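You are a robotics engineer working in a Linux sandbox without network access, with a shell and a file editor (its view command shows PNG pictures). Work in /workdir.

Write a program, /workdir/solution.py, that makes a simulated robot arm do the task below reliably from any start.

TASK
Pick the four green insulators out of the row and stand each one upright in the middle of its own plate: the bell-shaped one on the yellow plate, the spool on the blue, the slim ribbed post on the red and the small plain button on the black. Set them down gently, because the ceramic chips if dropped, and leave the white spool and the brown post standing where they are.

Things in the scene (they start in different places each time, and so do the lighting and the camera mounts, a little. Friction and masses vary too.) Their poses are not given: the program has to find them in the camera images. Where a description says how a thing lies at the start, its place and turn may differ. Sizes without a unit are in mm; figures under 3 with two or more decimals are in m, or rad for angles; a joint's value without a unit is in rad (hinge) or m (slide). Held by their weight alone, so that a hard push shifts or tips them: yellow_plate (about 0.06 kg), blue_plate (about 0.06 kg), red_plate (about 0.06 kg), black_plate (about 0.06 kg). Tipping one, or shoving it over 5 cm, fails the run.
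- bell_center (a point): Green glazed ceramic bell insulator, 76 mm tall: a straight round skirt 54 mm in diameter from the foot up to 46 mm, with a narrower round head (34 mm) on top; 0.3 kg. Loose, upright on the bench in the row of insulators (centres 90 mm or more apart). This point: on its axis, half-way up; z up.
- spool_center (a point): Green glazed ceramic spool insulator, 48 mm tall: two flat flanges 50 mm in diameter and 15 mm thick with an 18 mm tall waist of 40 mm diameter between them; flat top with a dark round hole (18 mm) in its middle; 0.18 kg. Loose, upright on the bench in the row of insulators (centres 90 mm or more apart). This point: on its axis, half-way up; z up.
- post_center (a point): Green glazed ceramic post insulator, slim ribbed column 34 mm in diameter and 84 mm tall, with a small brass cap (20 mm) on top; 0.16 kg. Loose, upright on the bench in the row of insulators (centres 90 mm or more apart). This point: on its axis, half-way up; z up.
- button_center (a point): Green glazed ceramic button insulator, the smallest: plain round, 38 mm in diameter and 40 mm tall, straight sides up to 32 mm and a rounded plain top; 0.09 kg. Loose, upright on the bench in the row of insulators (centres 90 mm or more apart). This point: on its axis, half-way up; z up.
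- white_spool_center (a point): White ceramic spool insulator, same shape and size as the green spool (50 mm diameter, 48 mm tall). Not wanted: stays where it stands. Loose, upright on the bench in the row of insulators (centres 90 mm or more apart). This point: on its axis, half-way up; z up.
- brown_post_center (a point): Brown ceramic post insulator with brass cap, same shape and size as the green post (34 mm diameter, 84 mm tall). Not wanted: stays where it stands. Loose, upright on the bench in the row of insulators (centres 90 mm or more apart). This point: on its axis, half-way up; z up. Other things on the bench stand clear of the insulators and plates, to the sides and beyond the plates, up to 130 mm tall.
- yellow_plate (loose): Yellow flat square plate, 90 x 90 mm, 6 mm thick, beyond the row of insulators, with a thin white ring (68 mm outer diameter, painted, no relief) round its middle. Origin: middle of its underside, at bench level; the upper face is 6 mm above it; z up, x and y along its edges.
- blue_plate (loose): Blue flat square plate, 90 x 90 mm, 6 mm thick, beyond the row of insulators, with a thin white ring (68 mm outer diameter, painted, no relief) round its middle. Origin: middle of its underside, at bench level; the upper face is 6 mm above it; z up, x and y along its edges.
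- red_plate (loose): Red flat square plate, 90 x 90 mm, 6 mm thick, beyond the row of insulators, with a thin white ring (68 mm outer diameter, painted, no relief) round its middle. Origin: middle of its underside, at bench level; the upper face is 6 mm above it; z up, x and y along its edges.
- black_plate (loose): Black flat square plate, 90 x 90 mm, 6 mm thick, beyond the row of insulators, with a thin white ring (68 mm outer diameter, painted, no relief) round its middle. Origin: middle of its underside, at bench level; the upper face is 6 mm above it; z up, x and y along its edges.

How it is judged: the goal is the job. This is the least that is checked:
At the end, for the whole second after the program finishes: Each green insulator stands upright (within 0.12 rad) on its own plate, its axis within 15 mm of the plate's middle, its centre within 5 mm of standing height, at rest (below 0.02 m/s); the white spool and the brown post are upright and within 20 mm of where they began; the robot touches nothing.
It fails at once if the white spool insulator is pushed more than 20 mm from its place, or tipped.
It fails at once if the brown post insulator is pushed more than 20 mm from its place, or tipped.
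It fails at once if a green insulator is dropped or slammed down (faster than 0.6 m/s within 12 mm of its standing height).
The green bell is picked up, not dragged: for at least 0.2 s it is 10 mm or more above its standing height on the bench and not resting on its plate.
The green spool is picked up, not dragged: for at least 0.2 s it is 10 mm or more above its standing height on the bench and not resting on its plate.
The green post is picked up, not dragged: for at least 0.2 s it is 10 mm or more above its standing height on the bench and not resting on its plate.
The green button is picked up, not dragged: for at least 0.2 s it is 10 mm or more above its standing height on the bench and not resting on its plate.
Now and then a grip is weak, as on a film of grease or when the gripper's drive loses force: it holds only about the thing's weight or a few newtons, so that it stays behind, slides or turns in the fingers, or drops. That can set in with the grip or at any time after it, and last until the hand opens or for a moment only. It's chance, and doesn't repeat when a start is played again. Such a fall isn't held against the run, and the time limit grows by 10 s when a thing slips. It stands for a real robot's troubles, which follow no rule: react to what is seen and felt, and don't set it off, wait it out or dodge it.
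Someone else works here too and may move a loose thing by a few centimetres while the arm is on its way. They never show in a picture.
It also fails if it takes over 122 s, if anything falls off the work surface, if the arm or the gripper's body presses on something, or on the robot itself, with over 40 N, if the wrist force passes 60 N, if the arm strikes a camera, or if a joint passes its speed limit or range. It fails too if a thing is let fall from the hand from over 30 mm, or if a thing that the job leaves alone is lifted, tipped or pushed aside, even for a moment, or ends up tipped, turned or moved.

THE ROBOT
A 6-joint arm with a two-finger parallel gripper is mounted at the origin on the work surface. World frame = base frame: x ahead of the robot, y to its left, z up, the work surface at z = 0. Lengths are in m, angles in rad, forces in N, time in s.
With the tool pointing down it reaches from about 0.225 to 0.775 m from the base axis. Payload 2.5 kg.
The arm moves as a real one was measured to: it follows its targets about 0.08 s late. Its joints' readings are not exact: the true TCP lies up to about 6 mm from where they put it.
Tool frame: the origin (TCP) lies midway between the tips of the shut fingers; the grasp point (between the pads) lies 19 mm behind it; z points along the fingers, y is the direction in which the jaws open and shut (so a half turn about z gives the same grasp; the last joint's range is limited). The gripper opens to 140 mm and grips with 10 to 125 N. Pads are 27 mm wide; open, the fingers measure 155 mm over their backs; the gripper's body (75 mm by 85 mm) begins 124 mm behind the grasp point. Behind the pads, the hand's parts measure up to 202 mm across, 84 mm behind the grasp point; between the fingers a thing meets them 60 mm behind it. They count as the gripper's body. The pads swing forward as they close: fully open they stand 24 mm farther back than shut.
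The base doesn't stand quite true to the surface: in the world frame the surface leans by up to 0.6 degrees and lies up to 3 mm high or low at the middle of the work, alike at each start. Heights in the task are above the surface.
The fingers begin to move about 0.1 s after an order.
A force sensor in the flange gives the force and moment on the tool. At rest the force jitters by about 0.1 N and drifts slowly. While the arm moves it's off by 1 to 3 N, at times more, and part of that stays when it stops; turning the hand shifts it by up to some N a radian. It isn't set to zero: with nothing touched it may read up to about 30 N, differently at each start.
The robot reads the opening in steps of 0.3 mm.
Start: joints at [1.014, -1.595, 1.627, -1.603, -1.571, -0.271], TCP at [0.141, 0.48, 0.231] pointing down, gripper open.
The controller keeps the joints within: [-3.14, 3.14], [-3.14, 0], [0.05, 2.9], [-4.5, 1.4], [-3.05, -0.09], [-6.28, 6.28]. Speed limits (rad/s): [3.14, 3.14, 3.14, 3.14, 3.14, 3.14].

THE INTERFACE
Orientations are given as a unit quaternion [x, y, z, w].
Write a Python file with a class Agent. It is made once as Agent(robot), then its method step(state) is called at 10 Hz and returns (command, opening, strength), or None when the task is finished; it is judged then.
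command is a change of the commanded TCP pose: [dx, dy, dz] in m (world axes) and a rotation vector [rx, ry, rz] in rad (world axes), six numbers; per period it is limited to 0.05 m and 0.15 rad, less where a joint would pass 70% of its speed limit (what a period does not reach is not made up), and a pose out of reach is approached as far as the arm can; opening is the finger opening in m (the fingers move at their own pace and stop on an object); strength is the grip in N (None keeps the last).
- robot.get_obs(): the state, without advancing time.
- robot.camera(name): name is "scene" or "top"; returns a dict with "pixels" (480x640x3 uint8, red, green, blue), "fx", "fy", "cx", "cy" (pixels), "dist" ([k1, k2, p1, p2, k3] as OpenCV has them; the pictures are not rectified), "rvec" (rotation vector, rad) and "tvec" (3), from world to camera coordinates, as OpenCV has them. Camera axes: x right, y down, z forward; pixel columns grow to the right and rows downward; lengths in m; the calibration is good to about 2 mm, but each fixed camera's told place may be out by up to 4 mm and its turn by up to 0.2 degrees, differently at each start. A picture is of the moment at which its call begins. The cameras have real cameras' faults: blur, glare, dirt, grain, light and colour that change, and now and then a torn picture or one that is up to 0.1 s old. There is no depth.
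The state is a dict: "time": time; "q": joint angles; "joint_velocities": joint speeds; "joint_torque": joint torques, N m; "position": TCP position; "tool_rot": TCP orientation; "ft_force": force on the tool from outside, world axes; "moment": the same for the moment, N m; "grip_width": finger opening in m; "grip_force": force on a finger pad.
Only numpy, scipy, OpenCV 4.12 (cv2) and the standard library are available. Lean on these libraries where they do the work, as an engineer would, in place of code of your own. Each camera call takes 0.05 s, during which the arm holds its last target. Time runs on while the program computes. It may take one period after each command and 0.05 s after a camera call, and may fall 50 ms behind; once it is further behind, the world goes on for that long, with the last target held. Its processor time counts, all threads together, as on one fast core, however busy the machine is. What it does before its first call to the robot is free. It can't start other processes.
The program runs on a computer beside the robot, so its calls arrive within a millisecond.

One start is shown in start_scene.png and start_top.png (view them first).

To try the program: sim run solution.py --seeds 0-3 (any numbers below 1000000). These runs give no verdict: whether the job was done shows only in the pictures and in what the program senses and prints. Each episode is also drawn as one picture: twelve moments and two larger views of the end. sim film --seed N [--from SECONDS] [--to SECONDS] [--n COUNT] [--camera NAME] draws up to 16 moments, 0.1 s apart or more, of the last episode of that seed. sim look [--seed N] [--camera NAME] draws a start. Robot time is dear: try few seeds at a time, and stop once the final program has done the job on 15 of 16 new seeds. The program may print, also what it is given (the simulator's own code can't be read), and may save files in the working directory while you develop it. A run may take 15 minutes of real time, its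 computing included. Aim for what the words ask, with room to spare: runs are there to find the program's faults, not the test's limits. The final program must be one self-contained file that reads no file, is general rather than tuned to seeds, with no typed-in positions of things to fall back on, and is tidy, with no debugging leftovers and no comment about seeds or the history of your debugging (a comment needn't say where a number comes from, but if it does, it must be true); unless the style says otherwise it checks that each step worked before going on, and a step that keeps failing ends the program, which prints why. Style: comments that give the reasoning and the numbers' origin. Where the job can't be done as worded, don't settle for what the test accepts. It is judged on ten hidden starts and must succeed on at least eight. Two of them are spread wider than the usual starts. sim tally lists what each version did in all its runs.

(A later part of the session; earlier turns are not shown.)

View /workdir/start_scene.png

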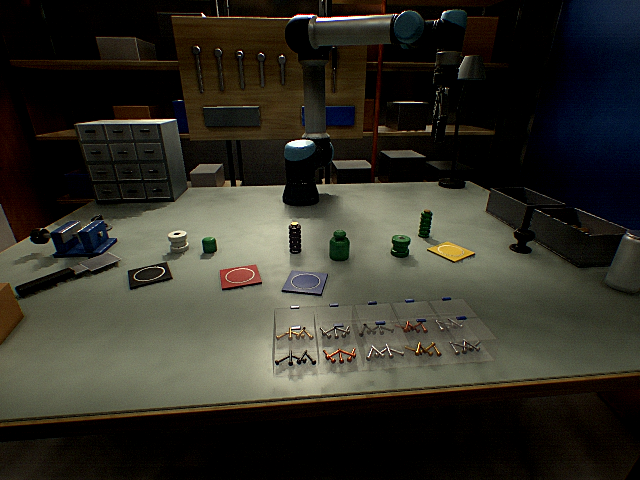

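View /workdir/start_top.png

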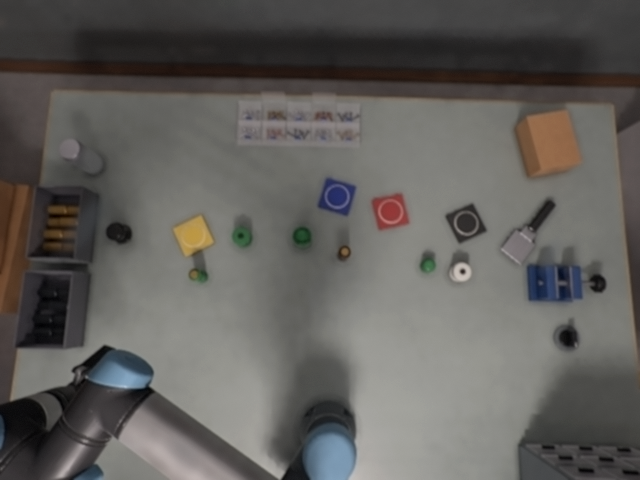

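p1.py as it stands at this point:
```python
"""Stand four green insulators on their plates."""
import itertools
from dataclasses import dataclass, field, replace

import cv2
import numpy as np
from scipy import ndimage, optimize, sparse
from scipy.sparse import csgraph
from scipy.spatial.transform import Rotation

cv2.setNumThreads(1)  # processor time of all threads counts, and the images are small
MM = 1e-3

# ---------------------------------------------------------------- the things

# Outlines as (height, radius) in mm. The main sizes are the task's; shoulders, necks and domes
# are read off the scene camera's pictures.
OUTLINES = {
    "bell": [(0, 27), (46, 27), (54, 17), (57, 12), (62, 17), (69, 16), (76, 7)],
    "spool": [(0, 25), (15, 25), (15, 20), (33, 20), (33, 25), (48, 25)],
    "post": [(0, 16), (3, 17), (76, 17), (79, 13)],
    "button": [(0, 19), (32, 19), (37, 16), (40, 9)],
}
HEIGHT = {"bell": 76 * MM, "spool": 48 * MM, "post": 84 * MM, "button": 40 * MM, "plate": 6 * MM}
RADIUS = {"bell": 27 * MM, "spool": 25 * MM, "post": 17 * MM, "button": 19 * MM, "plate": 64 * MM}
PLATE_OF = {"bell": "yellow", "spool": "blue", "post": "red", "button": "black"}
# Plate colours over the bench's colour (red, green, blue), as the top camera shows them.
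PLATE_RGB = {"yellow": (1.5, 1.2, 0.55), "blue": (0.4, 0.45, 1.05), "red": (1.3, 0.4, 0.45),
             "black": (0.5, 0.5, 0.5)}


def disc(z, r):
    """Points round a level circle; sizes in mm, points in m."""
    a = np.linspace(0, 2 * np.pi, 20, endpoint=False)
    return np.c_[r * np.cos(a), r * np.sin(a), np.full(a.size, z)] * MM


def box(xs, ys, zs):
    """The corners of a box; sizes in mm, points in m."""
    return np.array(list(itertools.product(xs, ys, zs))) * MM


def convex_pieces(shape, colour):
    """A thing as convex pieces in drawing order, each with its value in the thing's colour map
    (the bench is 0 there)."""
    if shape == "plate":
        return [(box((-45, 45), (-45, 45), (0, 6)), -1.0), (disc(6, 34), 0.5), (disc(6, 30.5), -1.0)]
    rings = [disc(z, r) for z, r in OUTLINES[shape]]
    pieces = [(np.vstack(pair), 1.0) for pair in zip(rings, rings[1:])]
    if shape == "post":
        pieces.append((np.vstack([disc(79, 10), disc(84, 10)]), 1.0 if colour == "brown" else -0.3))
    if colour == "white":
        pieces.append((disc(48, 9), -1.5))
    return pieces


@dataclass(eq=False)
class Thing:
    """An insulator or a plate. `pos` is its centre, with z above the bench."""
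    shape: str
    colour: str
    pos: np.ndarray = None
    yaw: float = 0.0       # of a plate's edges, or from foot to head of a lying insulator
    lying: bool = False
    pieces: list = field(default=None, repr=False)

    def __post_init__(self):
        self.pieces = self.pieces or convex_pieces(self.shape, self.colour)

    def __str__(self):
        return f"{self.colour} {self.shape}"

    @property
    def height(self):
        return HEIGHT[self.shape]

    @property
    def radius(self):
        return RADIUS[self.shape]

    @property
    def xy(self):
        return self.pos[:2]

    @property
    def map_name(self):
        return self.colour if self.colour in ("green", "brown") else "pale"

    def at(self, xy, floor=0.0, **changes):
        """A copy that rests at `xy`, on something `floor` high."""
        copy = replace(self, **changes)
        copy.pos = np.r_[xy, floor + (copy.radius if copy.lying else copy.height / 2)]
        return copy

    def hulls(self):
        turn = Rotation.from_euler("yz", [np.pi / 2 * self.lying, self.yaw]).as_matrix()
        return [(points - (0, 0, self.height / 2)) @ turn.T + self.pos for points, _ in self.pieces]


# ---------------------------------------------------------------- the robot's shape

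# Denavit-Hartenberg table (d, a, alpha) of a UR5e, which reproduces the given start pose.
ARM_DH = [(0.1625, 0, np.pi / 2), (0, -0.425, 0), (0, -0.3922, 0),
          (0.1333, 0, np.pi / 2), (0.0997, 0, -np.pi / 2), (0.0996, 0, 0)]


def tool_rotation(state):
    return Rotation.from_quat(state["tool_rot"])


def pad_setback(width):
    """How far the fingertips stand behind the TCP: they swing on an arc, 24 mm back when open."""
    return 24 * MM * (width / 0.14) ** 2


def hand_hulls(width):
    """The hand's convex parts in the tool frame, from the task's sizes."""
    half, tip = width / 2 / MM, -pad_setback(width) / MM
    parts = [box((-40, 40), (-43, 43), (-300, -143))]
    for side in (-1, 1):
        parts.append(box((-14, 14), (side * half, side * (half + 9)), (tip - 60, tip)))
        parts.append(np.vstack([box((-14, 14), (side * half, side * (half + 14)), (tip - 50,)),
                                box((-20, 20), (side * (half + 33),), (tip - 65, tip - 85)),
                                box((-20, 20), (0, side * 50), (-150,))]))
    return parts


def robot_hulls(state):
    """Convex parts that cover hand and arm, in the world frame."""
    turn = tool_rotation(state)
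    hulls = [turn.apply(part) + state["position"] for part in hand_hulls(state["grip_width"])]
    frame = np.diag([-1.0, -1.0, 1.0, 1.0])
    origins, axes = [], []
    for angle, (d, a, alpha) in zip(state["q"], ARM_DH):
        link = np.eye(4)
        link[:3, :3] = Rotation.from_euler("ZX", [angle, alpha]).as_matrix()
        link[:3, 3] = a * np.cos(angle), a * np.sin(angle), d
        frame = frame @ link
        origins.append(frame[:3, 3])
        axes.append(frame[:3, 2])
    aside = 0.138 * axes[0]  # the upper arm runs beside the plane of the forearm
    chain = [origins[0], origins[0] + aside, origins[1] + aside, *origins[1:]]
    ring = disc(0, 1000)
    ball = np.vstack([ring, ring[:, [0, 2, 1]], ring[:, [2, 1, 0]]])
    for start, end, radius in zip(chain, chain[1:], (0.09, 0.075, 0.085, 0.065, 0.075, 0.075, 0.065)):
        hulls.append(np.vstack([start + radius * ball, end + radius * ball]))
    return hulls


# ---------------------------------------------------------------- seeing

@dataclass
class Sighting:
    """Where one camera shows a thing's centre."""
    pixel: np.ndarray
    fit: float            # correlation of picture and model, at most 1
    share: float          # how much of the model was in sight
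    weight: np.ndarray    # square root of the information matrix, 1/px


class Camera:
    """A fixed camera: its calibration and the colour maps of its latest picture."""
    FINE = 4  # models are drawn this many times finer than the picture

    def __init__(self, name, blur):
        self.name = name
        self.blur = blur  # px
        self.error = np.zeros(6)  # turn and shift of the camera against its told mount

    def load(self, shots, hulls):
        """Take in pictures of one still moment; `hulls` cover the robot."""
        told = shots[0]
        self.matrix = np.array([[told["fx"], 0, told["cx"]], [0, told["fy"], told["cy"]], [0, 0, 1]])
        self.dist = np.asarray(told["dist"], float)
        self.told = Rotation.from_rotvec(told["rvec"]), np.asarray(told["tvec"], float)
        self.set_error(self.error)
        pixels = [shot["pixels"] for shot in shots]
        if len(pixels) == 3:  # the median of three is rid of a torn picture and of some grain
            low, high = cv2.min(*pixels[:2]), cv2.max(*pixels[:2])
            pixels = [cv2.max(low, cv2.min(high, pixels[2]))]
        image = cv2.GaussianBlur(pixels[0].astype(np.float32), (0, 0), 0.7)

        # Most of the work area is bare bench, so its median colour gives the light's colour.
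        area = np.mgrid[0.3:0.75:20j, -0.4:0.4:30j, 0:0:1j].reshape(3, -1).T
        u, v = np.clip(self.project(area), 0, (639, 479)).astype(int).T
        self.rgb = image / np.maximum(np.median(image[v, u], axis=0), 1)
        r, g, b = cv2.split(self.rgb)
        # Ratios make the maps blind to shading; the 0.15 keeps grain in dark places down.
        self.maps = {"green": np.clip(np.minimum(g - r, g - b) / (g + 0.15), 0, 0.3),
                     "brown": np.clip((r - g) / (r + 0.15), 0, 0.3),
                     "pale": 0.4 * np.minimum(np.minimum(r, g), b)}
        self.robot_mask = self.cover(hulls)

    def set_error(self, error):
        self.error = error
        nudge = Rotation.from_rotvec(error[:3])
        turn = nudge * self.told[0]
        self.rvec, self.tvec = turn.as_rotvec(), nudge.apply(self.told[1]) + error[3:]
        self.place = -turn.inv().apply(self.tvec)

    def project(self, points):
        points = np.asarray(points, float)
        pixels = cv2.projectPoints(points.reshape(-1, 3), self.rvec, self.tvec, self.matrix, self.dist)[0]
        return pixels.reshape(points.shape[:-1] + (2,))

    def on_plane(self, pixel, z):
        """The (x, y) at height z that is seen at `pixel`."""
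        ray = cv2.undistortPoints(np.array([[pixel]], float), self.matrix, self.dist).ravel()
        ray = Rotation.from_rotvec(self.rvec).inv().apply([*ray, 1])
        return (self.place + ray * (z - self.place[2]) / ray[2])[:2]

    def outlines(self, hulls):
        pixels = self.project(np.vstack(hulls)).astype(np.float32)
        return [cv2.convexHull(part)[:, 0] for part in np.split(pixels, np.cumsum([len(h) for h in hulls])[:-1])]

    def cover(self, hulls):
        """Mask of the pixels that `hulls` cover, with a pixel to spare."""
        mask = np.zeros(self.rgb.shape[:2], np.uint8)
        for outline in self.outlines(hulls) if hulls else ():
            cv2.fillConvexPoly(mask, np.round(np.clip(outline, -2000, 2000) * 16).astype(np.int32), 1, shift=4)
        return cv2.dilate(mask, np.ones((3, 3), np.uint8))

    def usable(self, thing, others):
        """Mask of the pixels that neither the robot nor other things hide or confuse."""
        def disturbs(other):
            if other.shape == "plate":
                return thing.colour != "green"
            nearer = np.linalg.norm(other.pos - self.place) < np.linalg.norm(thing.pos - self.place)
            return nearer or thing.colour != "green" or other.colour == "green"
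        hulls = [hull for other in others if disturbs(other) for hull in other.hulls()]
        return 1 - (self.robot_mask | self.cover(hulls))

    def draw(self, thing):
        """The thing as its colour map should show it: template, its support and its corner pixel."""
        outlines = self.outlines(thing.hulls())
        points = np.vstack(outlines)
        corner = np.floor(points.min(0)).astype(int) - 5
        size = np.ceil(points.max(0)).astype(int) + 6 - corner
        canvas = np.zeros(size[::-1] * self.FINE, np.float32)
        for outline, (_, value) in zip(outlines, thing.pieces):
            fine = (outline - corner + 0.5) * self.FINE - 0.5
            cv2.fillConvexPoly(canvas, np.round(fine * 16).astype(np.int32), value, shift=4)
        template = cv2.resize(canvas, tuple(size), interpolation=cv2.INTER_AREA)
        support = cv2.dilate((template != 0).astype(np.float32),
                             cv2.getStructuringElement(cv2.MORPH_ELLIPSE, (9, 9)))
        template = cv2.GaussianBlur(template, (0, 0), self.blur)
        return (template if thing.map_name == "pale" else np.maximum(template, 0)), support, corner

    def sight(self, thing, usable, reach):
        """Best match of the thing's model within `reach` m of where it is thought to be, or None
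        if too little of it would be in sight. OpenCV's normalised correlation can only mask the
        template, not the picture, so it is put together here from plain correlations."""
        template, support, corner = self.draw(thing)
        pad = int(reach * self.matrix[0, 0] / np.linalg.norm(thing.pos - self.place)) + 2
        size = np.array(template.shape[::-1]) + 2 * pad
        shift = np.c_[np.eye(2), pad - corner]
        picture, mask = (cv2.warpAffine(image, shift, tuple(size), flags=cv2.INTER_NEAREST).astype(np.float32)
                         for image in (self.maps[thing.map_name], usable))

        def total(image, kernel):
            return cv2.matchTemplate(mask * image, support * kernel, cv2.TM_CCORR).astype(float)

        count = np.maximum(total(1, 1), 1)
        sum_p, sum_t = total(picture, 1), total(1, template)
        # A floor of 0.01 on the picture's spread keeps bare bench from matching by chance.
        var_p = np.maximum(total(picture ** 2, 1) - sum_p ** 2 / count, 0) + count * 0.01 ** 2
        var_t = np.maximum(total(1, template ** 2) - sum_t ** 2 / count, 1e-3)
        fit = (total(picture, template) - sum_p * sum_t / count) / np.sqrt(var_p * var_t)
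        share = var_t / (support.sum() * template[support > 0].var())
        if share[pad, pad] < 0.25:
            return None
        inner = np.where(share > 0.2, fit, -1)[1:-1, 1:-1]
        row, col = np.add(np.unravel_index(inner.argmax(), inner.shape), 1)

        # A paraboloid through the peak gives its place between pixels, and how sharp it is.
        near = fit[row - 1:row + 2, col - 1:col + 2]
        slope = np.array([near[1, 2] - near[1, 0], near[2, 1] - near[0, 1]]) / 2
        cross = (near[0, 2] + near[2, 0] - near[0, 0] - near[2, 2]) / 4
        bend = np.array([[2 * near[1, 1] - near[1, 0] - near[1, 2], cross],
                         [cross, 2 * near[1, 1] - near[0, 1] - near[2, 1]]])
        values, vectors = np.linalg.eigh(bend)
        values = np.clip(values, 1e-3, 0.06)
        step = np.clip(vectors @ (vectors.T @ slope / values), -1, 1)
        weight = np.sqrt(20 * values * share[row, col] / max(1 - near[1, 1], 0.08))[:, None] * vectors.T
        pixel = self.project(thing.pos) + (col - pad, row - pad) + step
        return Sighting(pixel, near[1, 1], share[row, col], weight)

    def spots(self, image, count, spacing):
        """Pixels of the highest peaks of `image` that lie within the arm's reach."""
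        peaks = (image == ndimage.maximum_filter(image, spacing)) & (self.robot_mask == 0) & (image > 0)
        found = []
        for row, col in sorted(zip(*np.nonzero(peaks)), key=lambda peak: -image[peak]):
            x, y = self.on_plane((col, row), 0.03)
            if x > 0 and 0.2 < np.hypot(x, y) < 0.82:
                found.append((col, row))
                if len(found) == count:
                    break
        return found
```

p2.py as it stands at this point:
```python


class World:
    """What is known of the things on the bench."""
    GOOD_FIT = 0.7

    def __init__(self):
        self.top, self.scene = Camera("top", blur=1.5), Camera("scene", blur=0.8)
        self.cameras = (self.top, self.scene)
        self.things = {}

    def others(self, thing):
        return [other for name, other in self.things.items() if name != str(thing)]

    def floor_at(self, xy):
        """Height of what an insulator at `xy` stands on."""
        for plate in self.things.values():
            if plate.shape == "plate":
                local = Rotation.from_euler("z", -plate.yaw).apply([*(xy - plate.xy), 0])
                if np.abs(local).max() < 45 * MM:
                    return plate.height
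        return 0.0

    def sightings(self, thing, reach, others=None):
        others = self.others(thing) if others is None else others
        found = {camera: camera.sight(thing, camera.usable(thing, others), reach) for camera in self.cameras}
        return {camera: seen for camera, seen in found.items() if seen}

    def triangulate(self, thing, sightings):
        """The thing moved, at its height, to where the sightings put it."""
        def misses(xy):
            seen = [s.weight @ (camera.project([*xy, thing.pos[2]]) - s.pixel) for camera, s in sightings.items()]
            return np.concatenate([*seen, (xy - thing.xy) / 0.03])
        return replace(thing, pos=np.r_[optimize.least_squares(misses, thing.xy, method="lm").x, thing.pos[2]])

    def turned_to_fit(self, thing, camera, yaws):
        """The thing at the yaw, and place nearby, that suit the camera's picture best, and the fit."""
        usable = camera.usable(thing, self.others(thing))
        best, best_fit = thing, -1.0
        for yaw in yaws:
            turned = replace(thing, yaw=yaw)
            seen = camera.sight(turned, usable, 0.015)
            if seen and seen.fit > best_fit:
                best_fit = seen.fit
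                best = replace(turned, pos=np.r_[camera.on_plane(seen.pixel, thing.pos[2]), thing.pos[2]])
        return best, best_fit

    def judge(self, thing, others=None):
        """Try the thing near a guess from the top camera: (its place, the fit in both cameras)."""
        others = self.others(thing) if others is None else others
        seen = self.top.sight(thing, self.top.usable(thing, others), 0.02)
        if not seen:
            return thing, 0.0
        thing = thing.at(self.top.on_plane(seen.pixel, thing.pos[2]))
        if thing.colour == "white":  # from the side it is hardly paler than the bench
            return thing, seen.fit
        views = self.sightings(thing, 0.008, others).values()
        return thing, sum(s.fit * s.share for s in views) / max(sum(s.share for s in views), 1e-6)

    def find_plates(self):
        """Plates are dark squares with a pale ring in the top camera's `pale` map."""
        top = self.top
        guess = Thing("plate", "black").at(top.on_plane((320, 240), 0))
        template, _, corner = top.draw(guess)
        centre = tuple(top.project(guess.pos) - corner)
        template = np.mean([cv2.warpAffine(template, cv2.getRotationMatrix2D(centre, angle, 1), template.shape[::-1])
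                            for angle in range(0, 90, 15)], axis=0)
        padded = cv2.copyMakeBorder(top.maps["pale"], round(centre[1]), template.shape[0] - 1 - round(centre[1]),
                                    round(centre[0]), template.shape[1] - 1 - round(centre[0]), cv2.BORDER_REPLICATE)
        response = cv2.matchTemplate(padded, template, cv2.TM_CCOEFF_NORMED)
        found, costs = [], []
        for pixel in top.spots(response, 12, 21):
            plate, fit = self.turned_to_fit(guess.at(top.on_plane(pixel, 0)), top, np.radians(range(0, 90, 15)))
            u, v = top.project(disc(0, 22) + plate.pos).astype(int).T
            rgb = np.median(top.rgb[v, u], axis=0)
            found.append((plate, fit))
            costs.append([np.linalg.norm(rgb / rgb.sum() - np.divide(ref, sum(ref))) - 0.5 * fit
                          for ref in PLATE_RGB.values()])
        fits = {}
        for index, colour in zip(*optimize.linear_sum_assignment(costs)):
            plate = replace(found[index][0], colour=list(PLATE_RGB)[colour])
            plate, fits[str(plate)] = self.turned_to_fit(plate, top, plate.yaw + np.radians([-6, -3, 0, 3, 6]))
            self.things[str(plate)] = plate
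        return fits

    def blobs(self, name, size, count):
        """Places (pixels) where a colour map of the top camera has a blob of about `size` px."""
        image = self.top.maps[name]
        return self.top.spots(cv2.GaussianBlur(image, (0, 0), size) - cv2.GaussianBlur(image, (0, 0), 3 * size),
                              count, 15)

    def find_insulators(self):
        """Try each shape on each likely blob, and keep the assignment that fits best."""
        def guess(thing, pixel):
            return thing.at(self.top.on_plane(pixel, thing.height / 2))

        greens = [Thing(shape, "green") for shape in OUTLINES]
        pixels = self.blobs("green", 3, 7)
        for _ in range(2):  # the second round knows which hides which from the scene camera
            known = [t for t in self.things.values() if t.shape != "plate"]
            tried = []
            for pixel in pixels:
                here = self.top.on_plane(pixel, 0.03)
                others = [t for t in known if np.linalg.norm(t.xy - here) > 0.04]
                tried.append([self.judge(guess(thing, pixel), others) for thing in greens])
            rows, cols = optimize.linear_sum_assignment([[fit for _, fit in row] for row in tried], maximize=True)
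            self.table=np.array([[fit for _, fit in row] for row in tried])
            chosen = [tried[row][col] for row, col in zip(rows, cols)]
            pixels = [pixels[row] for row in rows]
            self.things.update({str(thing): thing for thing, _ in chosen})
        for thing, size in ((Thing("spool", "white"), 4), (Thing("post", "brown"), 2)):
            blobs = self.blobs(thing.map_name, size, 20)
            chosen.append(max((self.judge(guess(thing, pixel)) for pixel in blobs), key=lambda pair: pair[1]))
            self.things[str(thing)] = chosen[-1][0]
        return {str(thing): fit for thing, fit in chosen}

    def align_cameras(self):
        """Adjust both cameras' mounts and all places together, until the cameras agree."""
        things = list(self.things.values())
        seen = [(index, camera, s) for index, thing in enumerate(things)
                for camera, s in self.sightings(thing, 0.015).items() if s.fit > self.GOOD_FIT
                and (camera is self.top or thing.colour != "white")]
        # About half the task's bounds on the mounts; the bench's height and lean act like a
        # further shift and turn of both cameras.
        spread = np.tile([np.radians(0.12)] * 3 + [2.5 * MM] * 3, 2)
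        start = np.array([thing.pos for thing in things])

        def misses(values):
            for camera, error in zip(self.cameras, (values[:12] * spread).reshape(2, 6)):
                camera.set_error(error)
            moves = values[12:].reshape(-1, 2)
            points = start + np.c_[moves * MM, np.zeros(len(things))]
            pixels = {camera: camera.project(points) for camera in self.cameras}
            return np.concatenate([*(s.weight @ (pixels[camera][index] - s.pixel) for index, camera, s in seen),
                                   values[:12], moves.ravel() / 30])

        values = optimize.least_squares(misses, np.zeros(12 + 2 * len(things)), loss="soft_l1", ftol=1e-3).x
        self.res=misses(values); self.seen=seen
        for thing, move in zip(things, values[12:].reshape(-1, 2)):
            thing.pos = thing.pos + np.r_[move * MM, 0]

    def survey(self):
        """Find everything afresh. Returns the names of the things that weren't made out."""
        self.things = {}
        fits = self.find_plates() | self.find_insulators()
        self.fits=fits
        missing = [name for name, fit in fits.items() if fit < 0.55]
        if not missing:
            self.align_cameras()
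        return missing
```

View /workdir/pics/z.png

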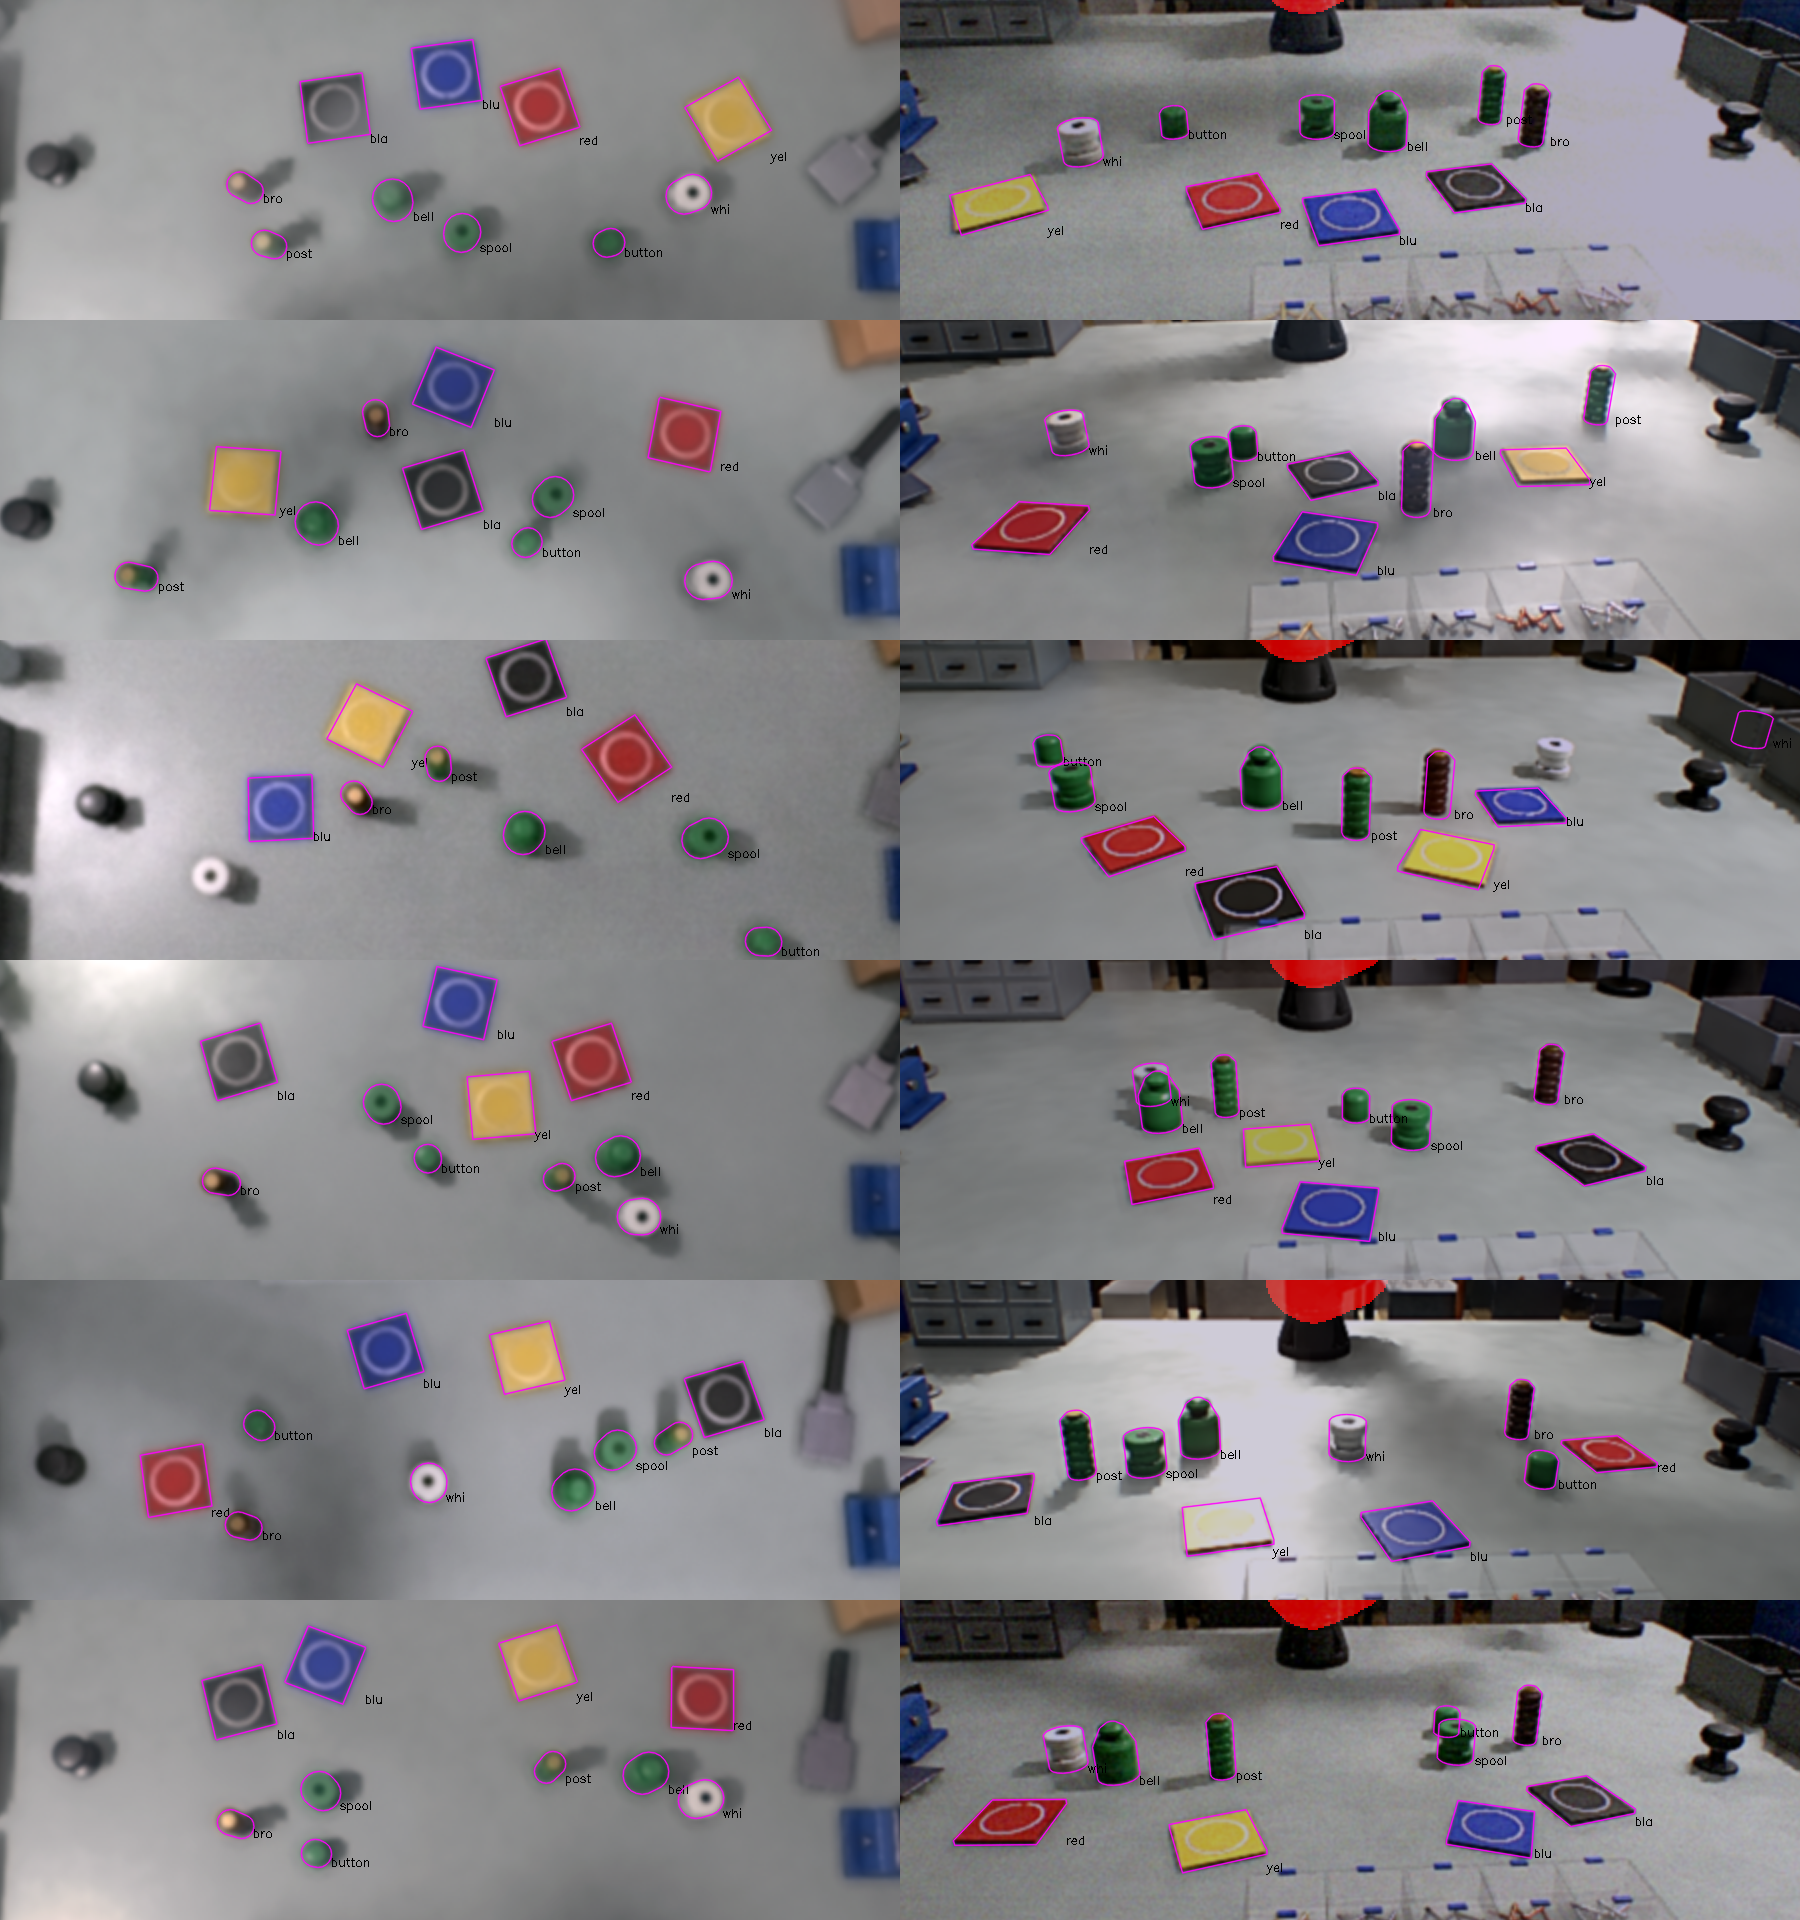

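```bash
cd /workdir; python3 - <<'E'
import re
a=open('p1.py').read()
a=a.replace('''    if shape == "plate":
        return [(box((-45, 45), (-45, 45), (0, 6)), -1.0), (disc(6, 34), 0.5), (disc(6, 30.5), -1.0)]
    rings = [disc(z, r) for z, r in OUTLINES[shape]]
    pieces = [(np.vstack(pair), 1.0) for pair in zip(rings, rings[1:])]
    if shape == "post":
        pieces.append((np.vstack([disc(79, 10), disc(84, 10)]), 1.0 if colour == "brown" else -0.3))
    if colour == "white":
        pieces.append((disc(48, 9), -1.5))
    return pieces
''','''    if shape == "plate":
        edge, face, ring = (1.0, 1.0, 0.6) if colour == "yellow" else (-1.3, -1.0, 0.5)
        return [(box((-45, 45), (-45, 45), (0, 6)), edge), (box((-45, 45), (-45, 45), (6,)), face),
                (disc(6, 34), ring), (disc(6, 30.5), face)]
    rings = [disc(z, r) for z, r in OUTLINES[shape]]
    side = {"green": 1.0, "brown": 0.8, "white": -0.1}[colour]
    pieces = [(np.vstack(pair), side) for pair in zip(rings, rings[1:])]
    if shape == "post":
        pieces.append((np.vstack([disc(79, 10), disc(84, 10)]), 1.0 if colour == "brown" else -0.3))
    if colour == "white":
        pieces += [(disc(48, 25), 1.0), (disc(48, 9), -1.5)]
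    return pieces
''')
a=a.replace('''in ("green", "brown") else''','''in ("green", "brown", "yellow") else''')
a=a.replace('''np.clip(np.minimum(g - r, g - b) / (g + 0.15), 0, 0.3),''','''np.clip(np.minimum(g - r, g - b + 0.12) / (g + EPS), 0, CL),
                     "yellow": np.clip((g - b) / (g + 0.15), -0.05, 0.4),''')
a=a.replace("MM = 1e-3","MM = 1e-3\nimport os;EPS=float(os.environ.get('EPS',.1));CL=float(os.environ.get('CL',.25))")
a=a.replace('''[(0, 27), (46''','''[(2, 27), (46''').replace("[(0, 25), (15","[(2, 25), (15").replace("[(0, 16), (3, 17),","[(2, 17),").replace("[(0, 19)","[(2, 19)")
open('p1.py','w').write(a)
b=open('p2.py').read()
i=b.index('    def find_plates'); j=b.index('    def blobs')
b=b[:i]+'''    def likely_places(self, thing, count):
        """Copies of the thing at the places where the top picture is most like it, at any yaw."""
        top = self.top
        thing = thing.at(top.place[:2])
        template, _, corner = top.draw(thing)
        centre, size = top.project(thing.pos) - corner, template.shape[::-1]
        template = np.mean([cv2.warpAffine(template, cv2.getRotationMatrix2D(tuple(centre), angle, 1), size)
                            for angle in range(0, 90, 15)], axis=0)
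        (left, above), (right, below) = centre.round().astype(int), size - centre.round().astype(int) - 1
        picture = cv2.copyMakeBorder(top.maps[thing.map_name], above, below, left, right, cv2.BORDER_REPLICATE)
        response = cv2.matchTemplate(picture, template, cv2.TM_CCOEFF_NORMED)
        return [thing.at(top.on_plane(pixel, thing.height)) for pixel in top.spots(response, count, 21)]

    def find_plates(self):
        """Find the square outlines first, then tell them apart by the colour within the ring."""
        guesses = self.likely_places(Thing("plate", "black"), 8) + self.likely_places(Thing("plate", "yellow"), 4)
        tried = [self.turned_to_fit(guess, self.top, np.radians(range(0, 90, 15))) for guess in guesses]
        fits = {}
        for colour, wanted in PLATE_RGB.items():
            def merit(pair):
                plate, fit = pair
                u, v = self.top.project(disc(0, 22) + plate.pos).astype(int).T
                rgb = np.median(self.top.rgb[v, u], axis=0)
                return fit - 2 * np.linalg.norm(rgb / rgb.sum() - np.divide(wanted, sum(wanted)))
            best, _ = max(tried, key=merit)
            tried = [pair for pair in tried if np.linalg.norm(pair[0].xy - best.xy) > 0.06]
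            plate = Thing("plate", colour, best.pos)
            self.things[str(plate)], fits[str(plate)] = self.turned_to_fit(
                plate, self.top, best.yaw + np.radians([-6, -3, 0, 3, 6]))
        return fits

    def hole_depth(self, thing):
        """How much darker the middle of the thing's top is than its rim, seen from above."""
        def level(radius):
            v_u = self.top.project(disc(thing.height / 2 / MM, radius) + thing.pos)[:, ::-1]
            return ndimage.map_coordinates(self.top.rgb[:, :, 1], v_u.T, order=1).mean()
        return 1 - level(3) / max(level(17), 0.01)

'''+b[j:]
b=b.replace('''        return thing, sum(s.fit * s.share for s in views) / max(sum(s.share for s in views), 1e-6)
''','''        fit = sum(s.fit * s.share for s in views) / max(sum(s.share for s in views), 1e-6)
        if thing.shape == "spool":  # its outline is much like the bell's, but only it has a hole
            self.holes.append(round(float(self.hole_depth(thing)),2))
            fit += np.clip(self.hole_depth(thing) - 0.1, -0.15, 0.05)
        return thing, fit
''').replace("        self.things = {}\n\n","        self.things = {}; self.holes=[]\n\n",1)
b=b.replace('''        for thing, size in ((Thing("spool", "white"), 4), (Thing("post", "brown"), 2)):
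            blobs = self.blobs(thing.map_name, size, 20)
            chosen.append(max((self.judge(guess(thing, pixel)) for pixel in blobs), key=lambda pair: pair[1]))
            self.things[str(thing)] = chosen[-1][0]
''','''        for guesses in (self.likely_places(Thing("spool", "white"), 8),
                        [guess(Thing("post", "brown"), pixel) for pixel in self.blobs("brown", 2, 20)]):
            chosen.append(max(map(self.judge, guesses), key=lambda pair: pair[1]))
            self.things[str(guesses[0])] = chosen[-1][0]
''')
open('p2.py','w').write(b)
t=open('t.py').read()
t=t.replace("ims=[]","ims=[];S={}").replace("    print(o)","""    print('  holes',w.holes[-4:])
    for th in w.things.values():
        for c,x in w.sightings(th,.01).items(): S.setdefault((str(th),c.name),[]).append([x.fit,*((c.on_plane(x.pixel,th.pos[2])-th.xy)*1e3)])""")
t+="\nfor k,v in sorted(S.items()): v=np.array(v); print(k,'fit',np.sort(v[:,0])[[0,1,2,6]],'med',np.median(v[:,1:],0),'std',v[:,1:].std(0),'max',abs(v[:,1:]).max(0))\n"
open('t.py','w').write(t)
E
cat p1.py p2.py > per.py; python3 t.py; EPS=0.05 CL=0.18 python3 t.py | grep "^('green"
```

```text
0 [] cpu 0.03 1.08 {'yellow plate': 0.97, 'blue plate': 0.96, 'red plate': 0.97, 'black plate': 0.88, 'green button': 0.98, 'green bell': 0.95, 'green spool': 1.02, 'green post': 0.85, 'white spool': 0.87, 'brown post': 0.79}
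  margin [((0.98), (0.72)), ((0.95), (0.74)), ((1.02), (0.9)), ((0.85), (0.68))]
  holes [-0.12, -0.17, 0.33, 0.27]
1 [] cpu 0.02 1.02 {'yellow plate': 0.98, 'blue plate': 0.96, 'red plate': 0.98, 'black plate': 0.95, 'green post': 0.85, 'green button': 0.98, 'green spool': 1.02, 'green bell': 0.96, 'white spool': 0.87, 'brown post': 0.64}
  margin [((0.85), (0.72)), ((0.98), (0.73)), ((1.02), (0.89)), ((0.96), (0.75))]
  holes [0.27, -0.1, 0.39, -0.2]
2 [] cpu 0.02 0.99 {'yellow plate': 0.97, 'blue plate': 0.95, 'red plate': 0.96, 'black plate': 0.97, 'green button': 0.97, 'green post': 0.9, 'green bell': 0.96, 'green spool': 1.01, 'white spool': 0.72, 'brown post': 0.94}
  margin [((0.97), (0.75)), ((0.9), (0.76)), ((0.96), (0.72)), ((1.01), (0.92))]
  holes [-0.11, 0.37, -0.28, 0.5]
3 [] cpu 0.02 1.0 {'yellow plate': 0.97, 'blue plate': 0.96, 'red plate': 0.95, 'black plate': 0.95, 'green button': 0.97, 'green spool': 1.02, 'green bell': 0.97, 'green post': 0.89, 'white spool': 0.82, 'brown post': 0.9}
  margin [((0.97), (0.72)), ((1.02), (0.9)), ((0.97), (0.73)), ((0.89), (0.71))]
  holes [-0.14, 0.37, -0.28, 0.0]
4 [] cpu 0.02 1.0 {'yellow plate': 0.97, 'blue plate': 0.96, 'red plate': 0.96, 'black plate': 0.96, 'green button': 0.98, 'green post': 0.87, 'green bell': 0.93, 'green spool': 0.98, 'white spool': 0.83, 'brown post': 0.91}
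  margin [((0.98), (0.73)), ((0.87), (0.73)), ((0.93), (0.72)), ((0.98), (0.86))]
  holes [-0.09, 0.06, -0.33, 0.33]
5 [] cpu 0.02 1.13 {'yellow plate': 0.97, 'blue plate': 0.97, 'red plate': 0.96, 'black plate': 0.95, 'green button': 0.97, 'green spool': 1.02, 'green post': 0.92, 'green bell': 0.97, 'white spool': 0.8, 'brown post': 0.86}
  margin [((0.97), (0.73)), ((1.02), (0.93)), ((0.92), (0.75)), ((0.97), (0.74))]
  holes [-0.14, 0.34, 0.03, -0.27]
6 [] cpu 0.02 1.13 {'yellow plate': 0.98, 'blue plate': 0.92, 'red plate': 0.97, 'black plate': 0.96, 'green button': 0.97, 'green bell': 0.96, 'green spool': 0.98, 'green post': 0.86, 'white spool': 0.87, 'brown post': 0.7}
  margin [((0.97), (0.7)), ((0.96), (0.81)), ((0.98), (0.86)), ((0.86), (0.73))]
  holes [-0.12, -0.35, 0.45, 0.17]
7 [] cpu 0.02 1.13 {'yellow plate': 0.97, 'blue plate': 0.95, 'red plate': 0.94, 'black plate': 0.97, 'green button': 0.98, 'green post': 0.91, 'green bell': 0.97, 'green spool': 1.02, 'white spool': 0.78, 'brown post': 0.94}
  margin [((0.98), (0.72)), ((0.91), (0.75)), ((0.97), (0.74)), ((1.02), (0.9))]
  holes [-0.11, 0.19, -0.28, 0.42]
8 [] cpu 0.02 1.13 {'yellow plate': 0.98, 'blue plate': 0.97, 'red plate': 0.97, 'black plate': 0.97, 'green button': 0.96, 'green post': 0.81, 'green spool': 0.95, 'green bell': 0.93, 'white spool': 0.83, 'brown post': 0.93}
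  margin [((0.96), (0.73)), ((0.81), (0.68)), ((0.95), (0.83)), ((0.93), (0.74))]
  holes [-0.16, -0.04, 0.47, -0.17]
Traceback (most recent call last):
  File "/workdir/t.py", line 11, in <module>
    m=w.survey()
  File "/workdir/per.py", line 464, in survey
    fits = self.find_plates() | self.find_insulators()
           ~~~~~~~~~~~~~~~~^^
  File "/workdir/per.py", line 391, in find_plates
    best, _ = max(tried, key=merit)
              ~~~^^^^^^^^^^^^^^^^^^
  File "/workdir/per.py", line 389, in merit
    rgb = np.median(self.top.rgb[v, u], axis=0)
                    ~~~~~~~~~~~~^^^^^^
IndexError: index 641 is out of bounds for axis 1 with size 640
Traceback (most recent call last):
  File "/workdir/t.py", line 11, in <module>
    m=w.survey()
  File "/workdir/per.py", line 464, in survey
    fits = self.find_plates() | self.find_insulators()
           ~~~~~~~~~~~~~~~~^^
  File "/workdir/per.py", line 391, in find_plates
    best, _ = max(tried, key=merit)
              ~~~^^^^^^^^^^^^^^^^^^
  File "/workdir/per.py", line 389, in merit
    rgb = np.median(self.top.rgb[v, u], axis=0)
                    ~~~~~~~~~~~~^^^^^^
IndexError: index 641 is out of bounds for axis 1 with size 640
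```

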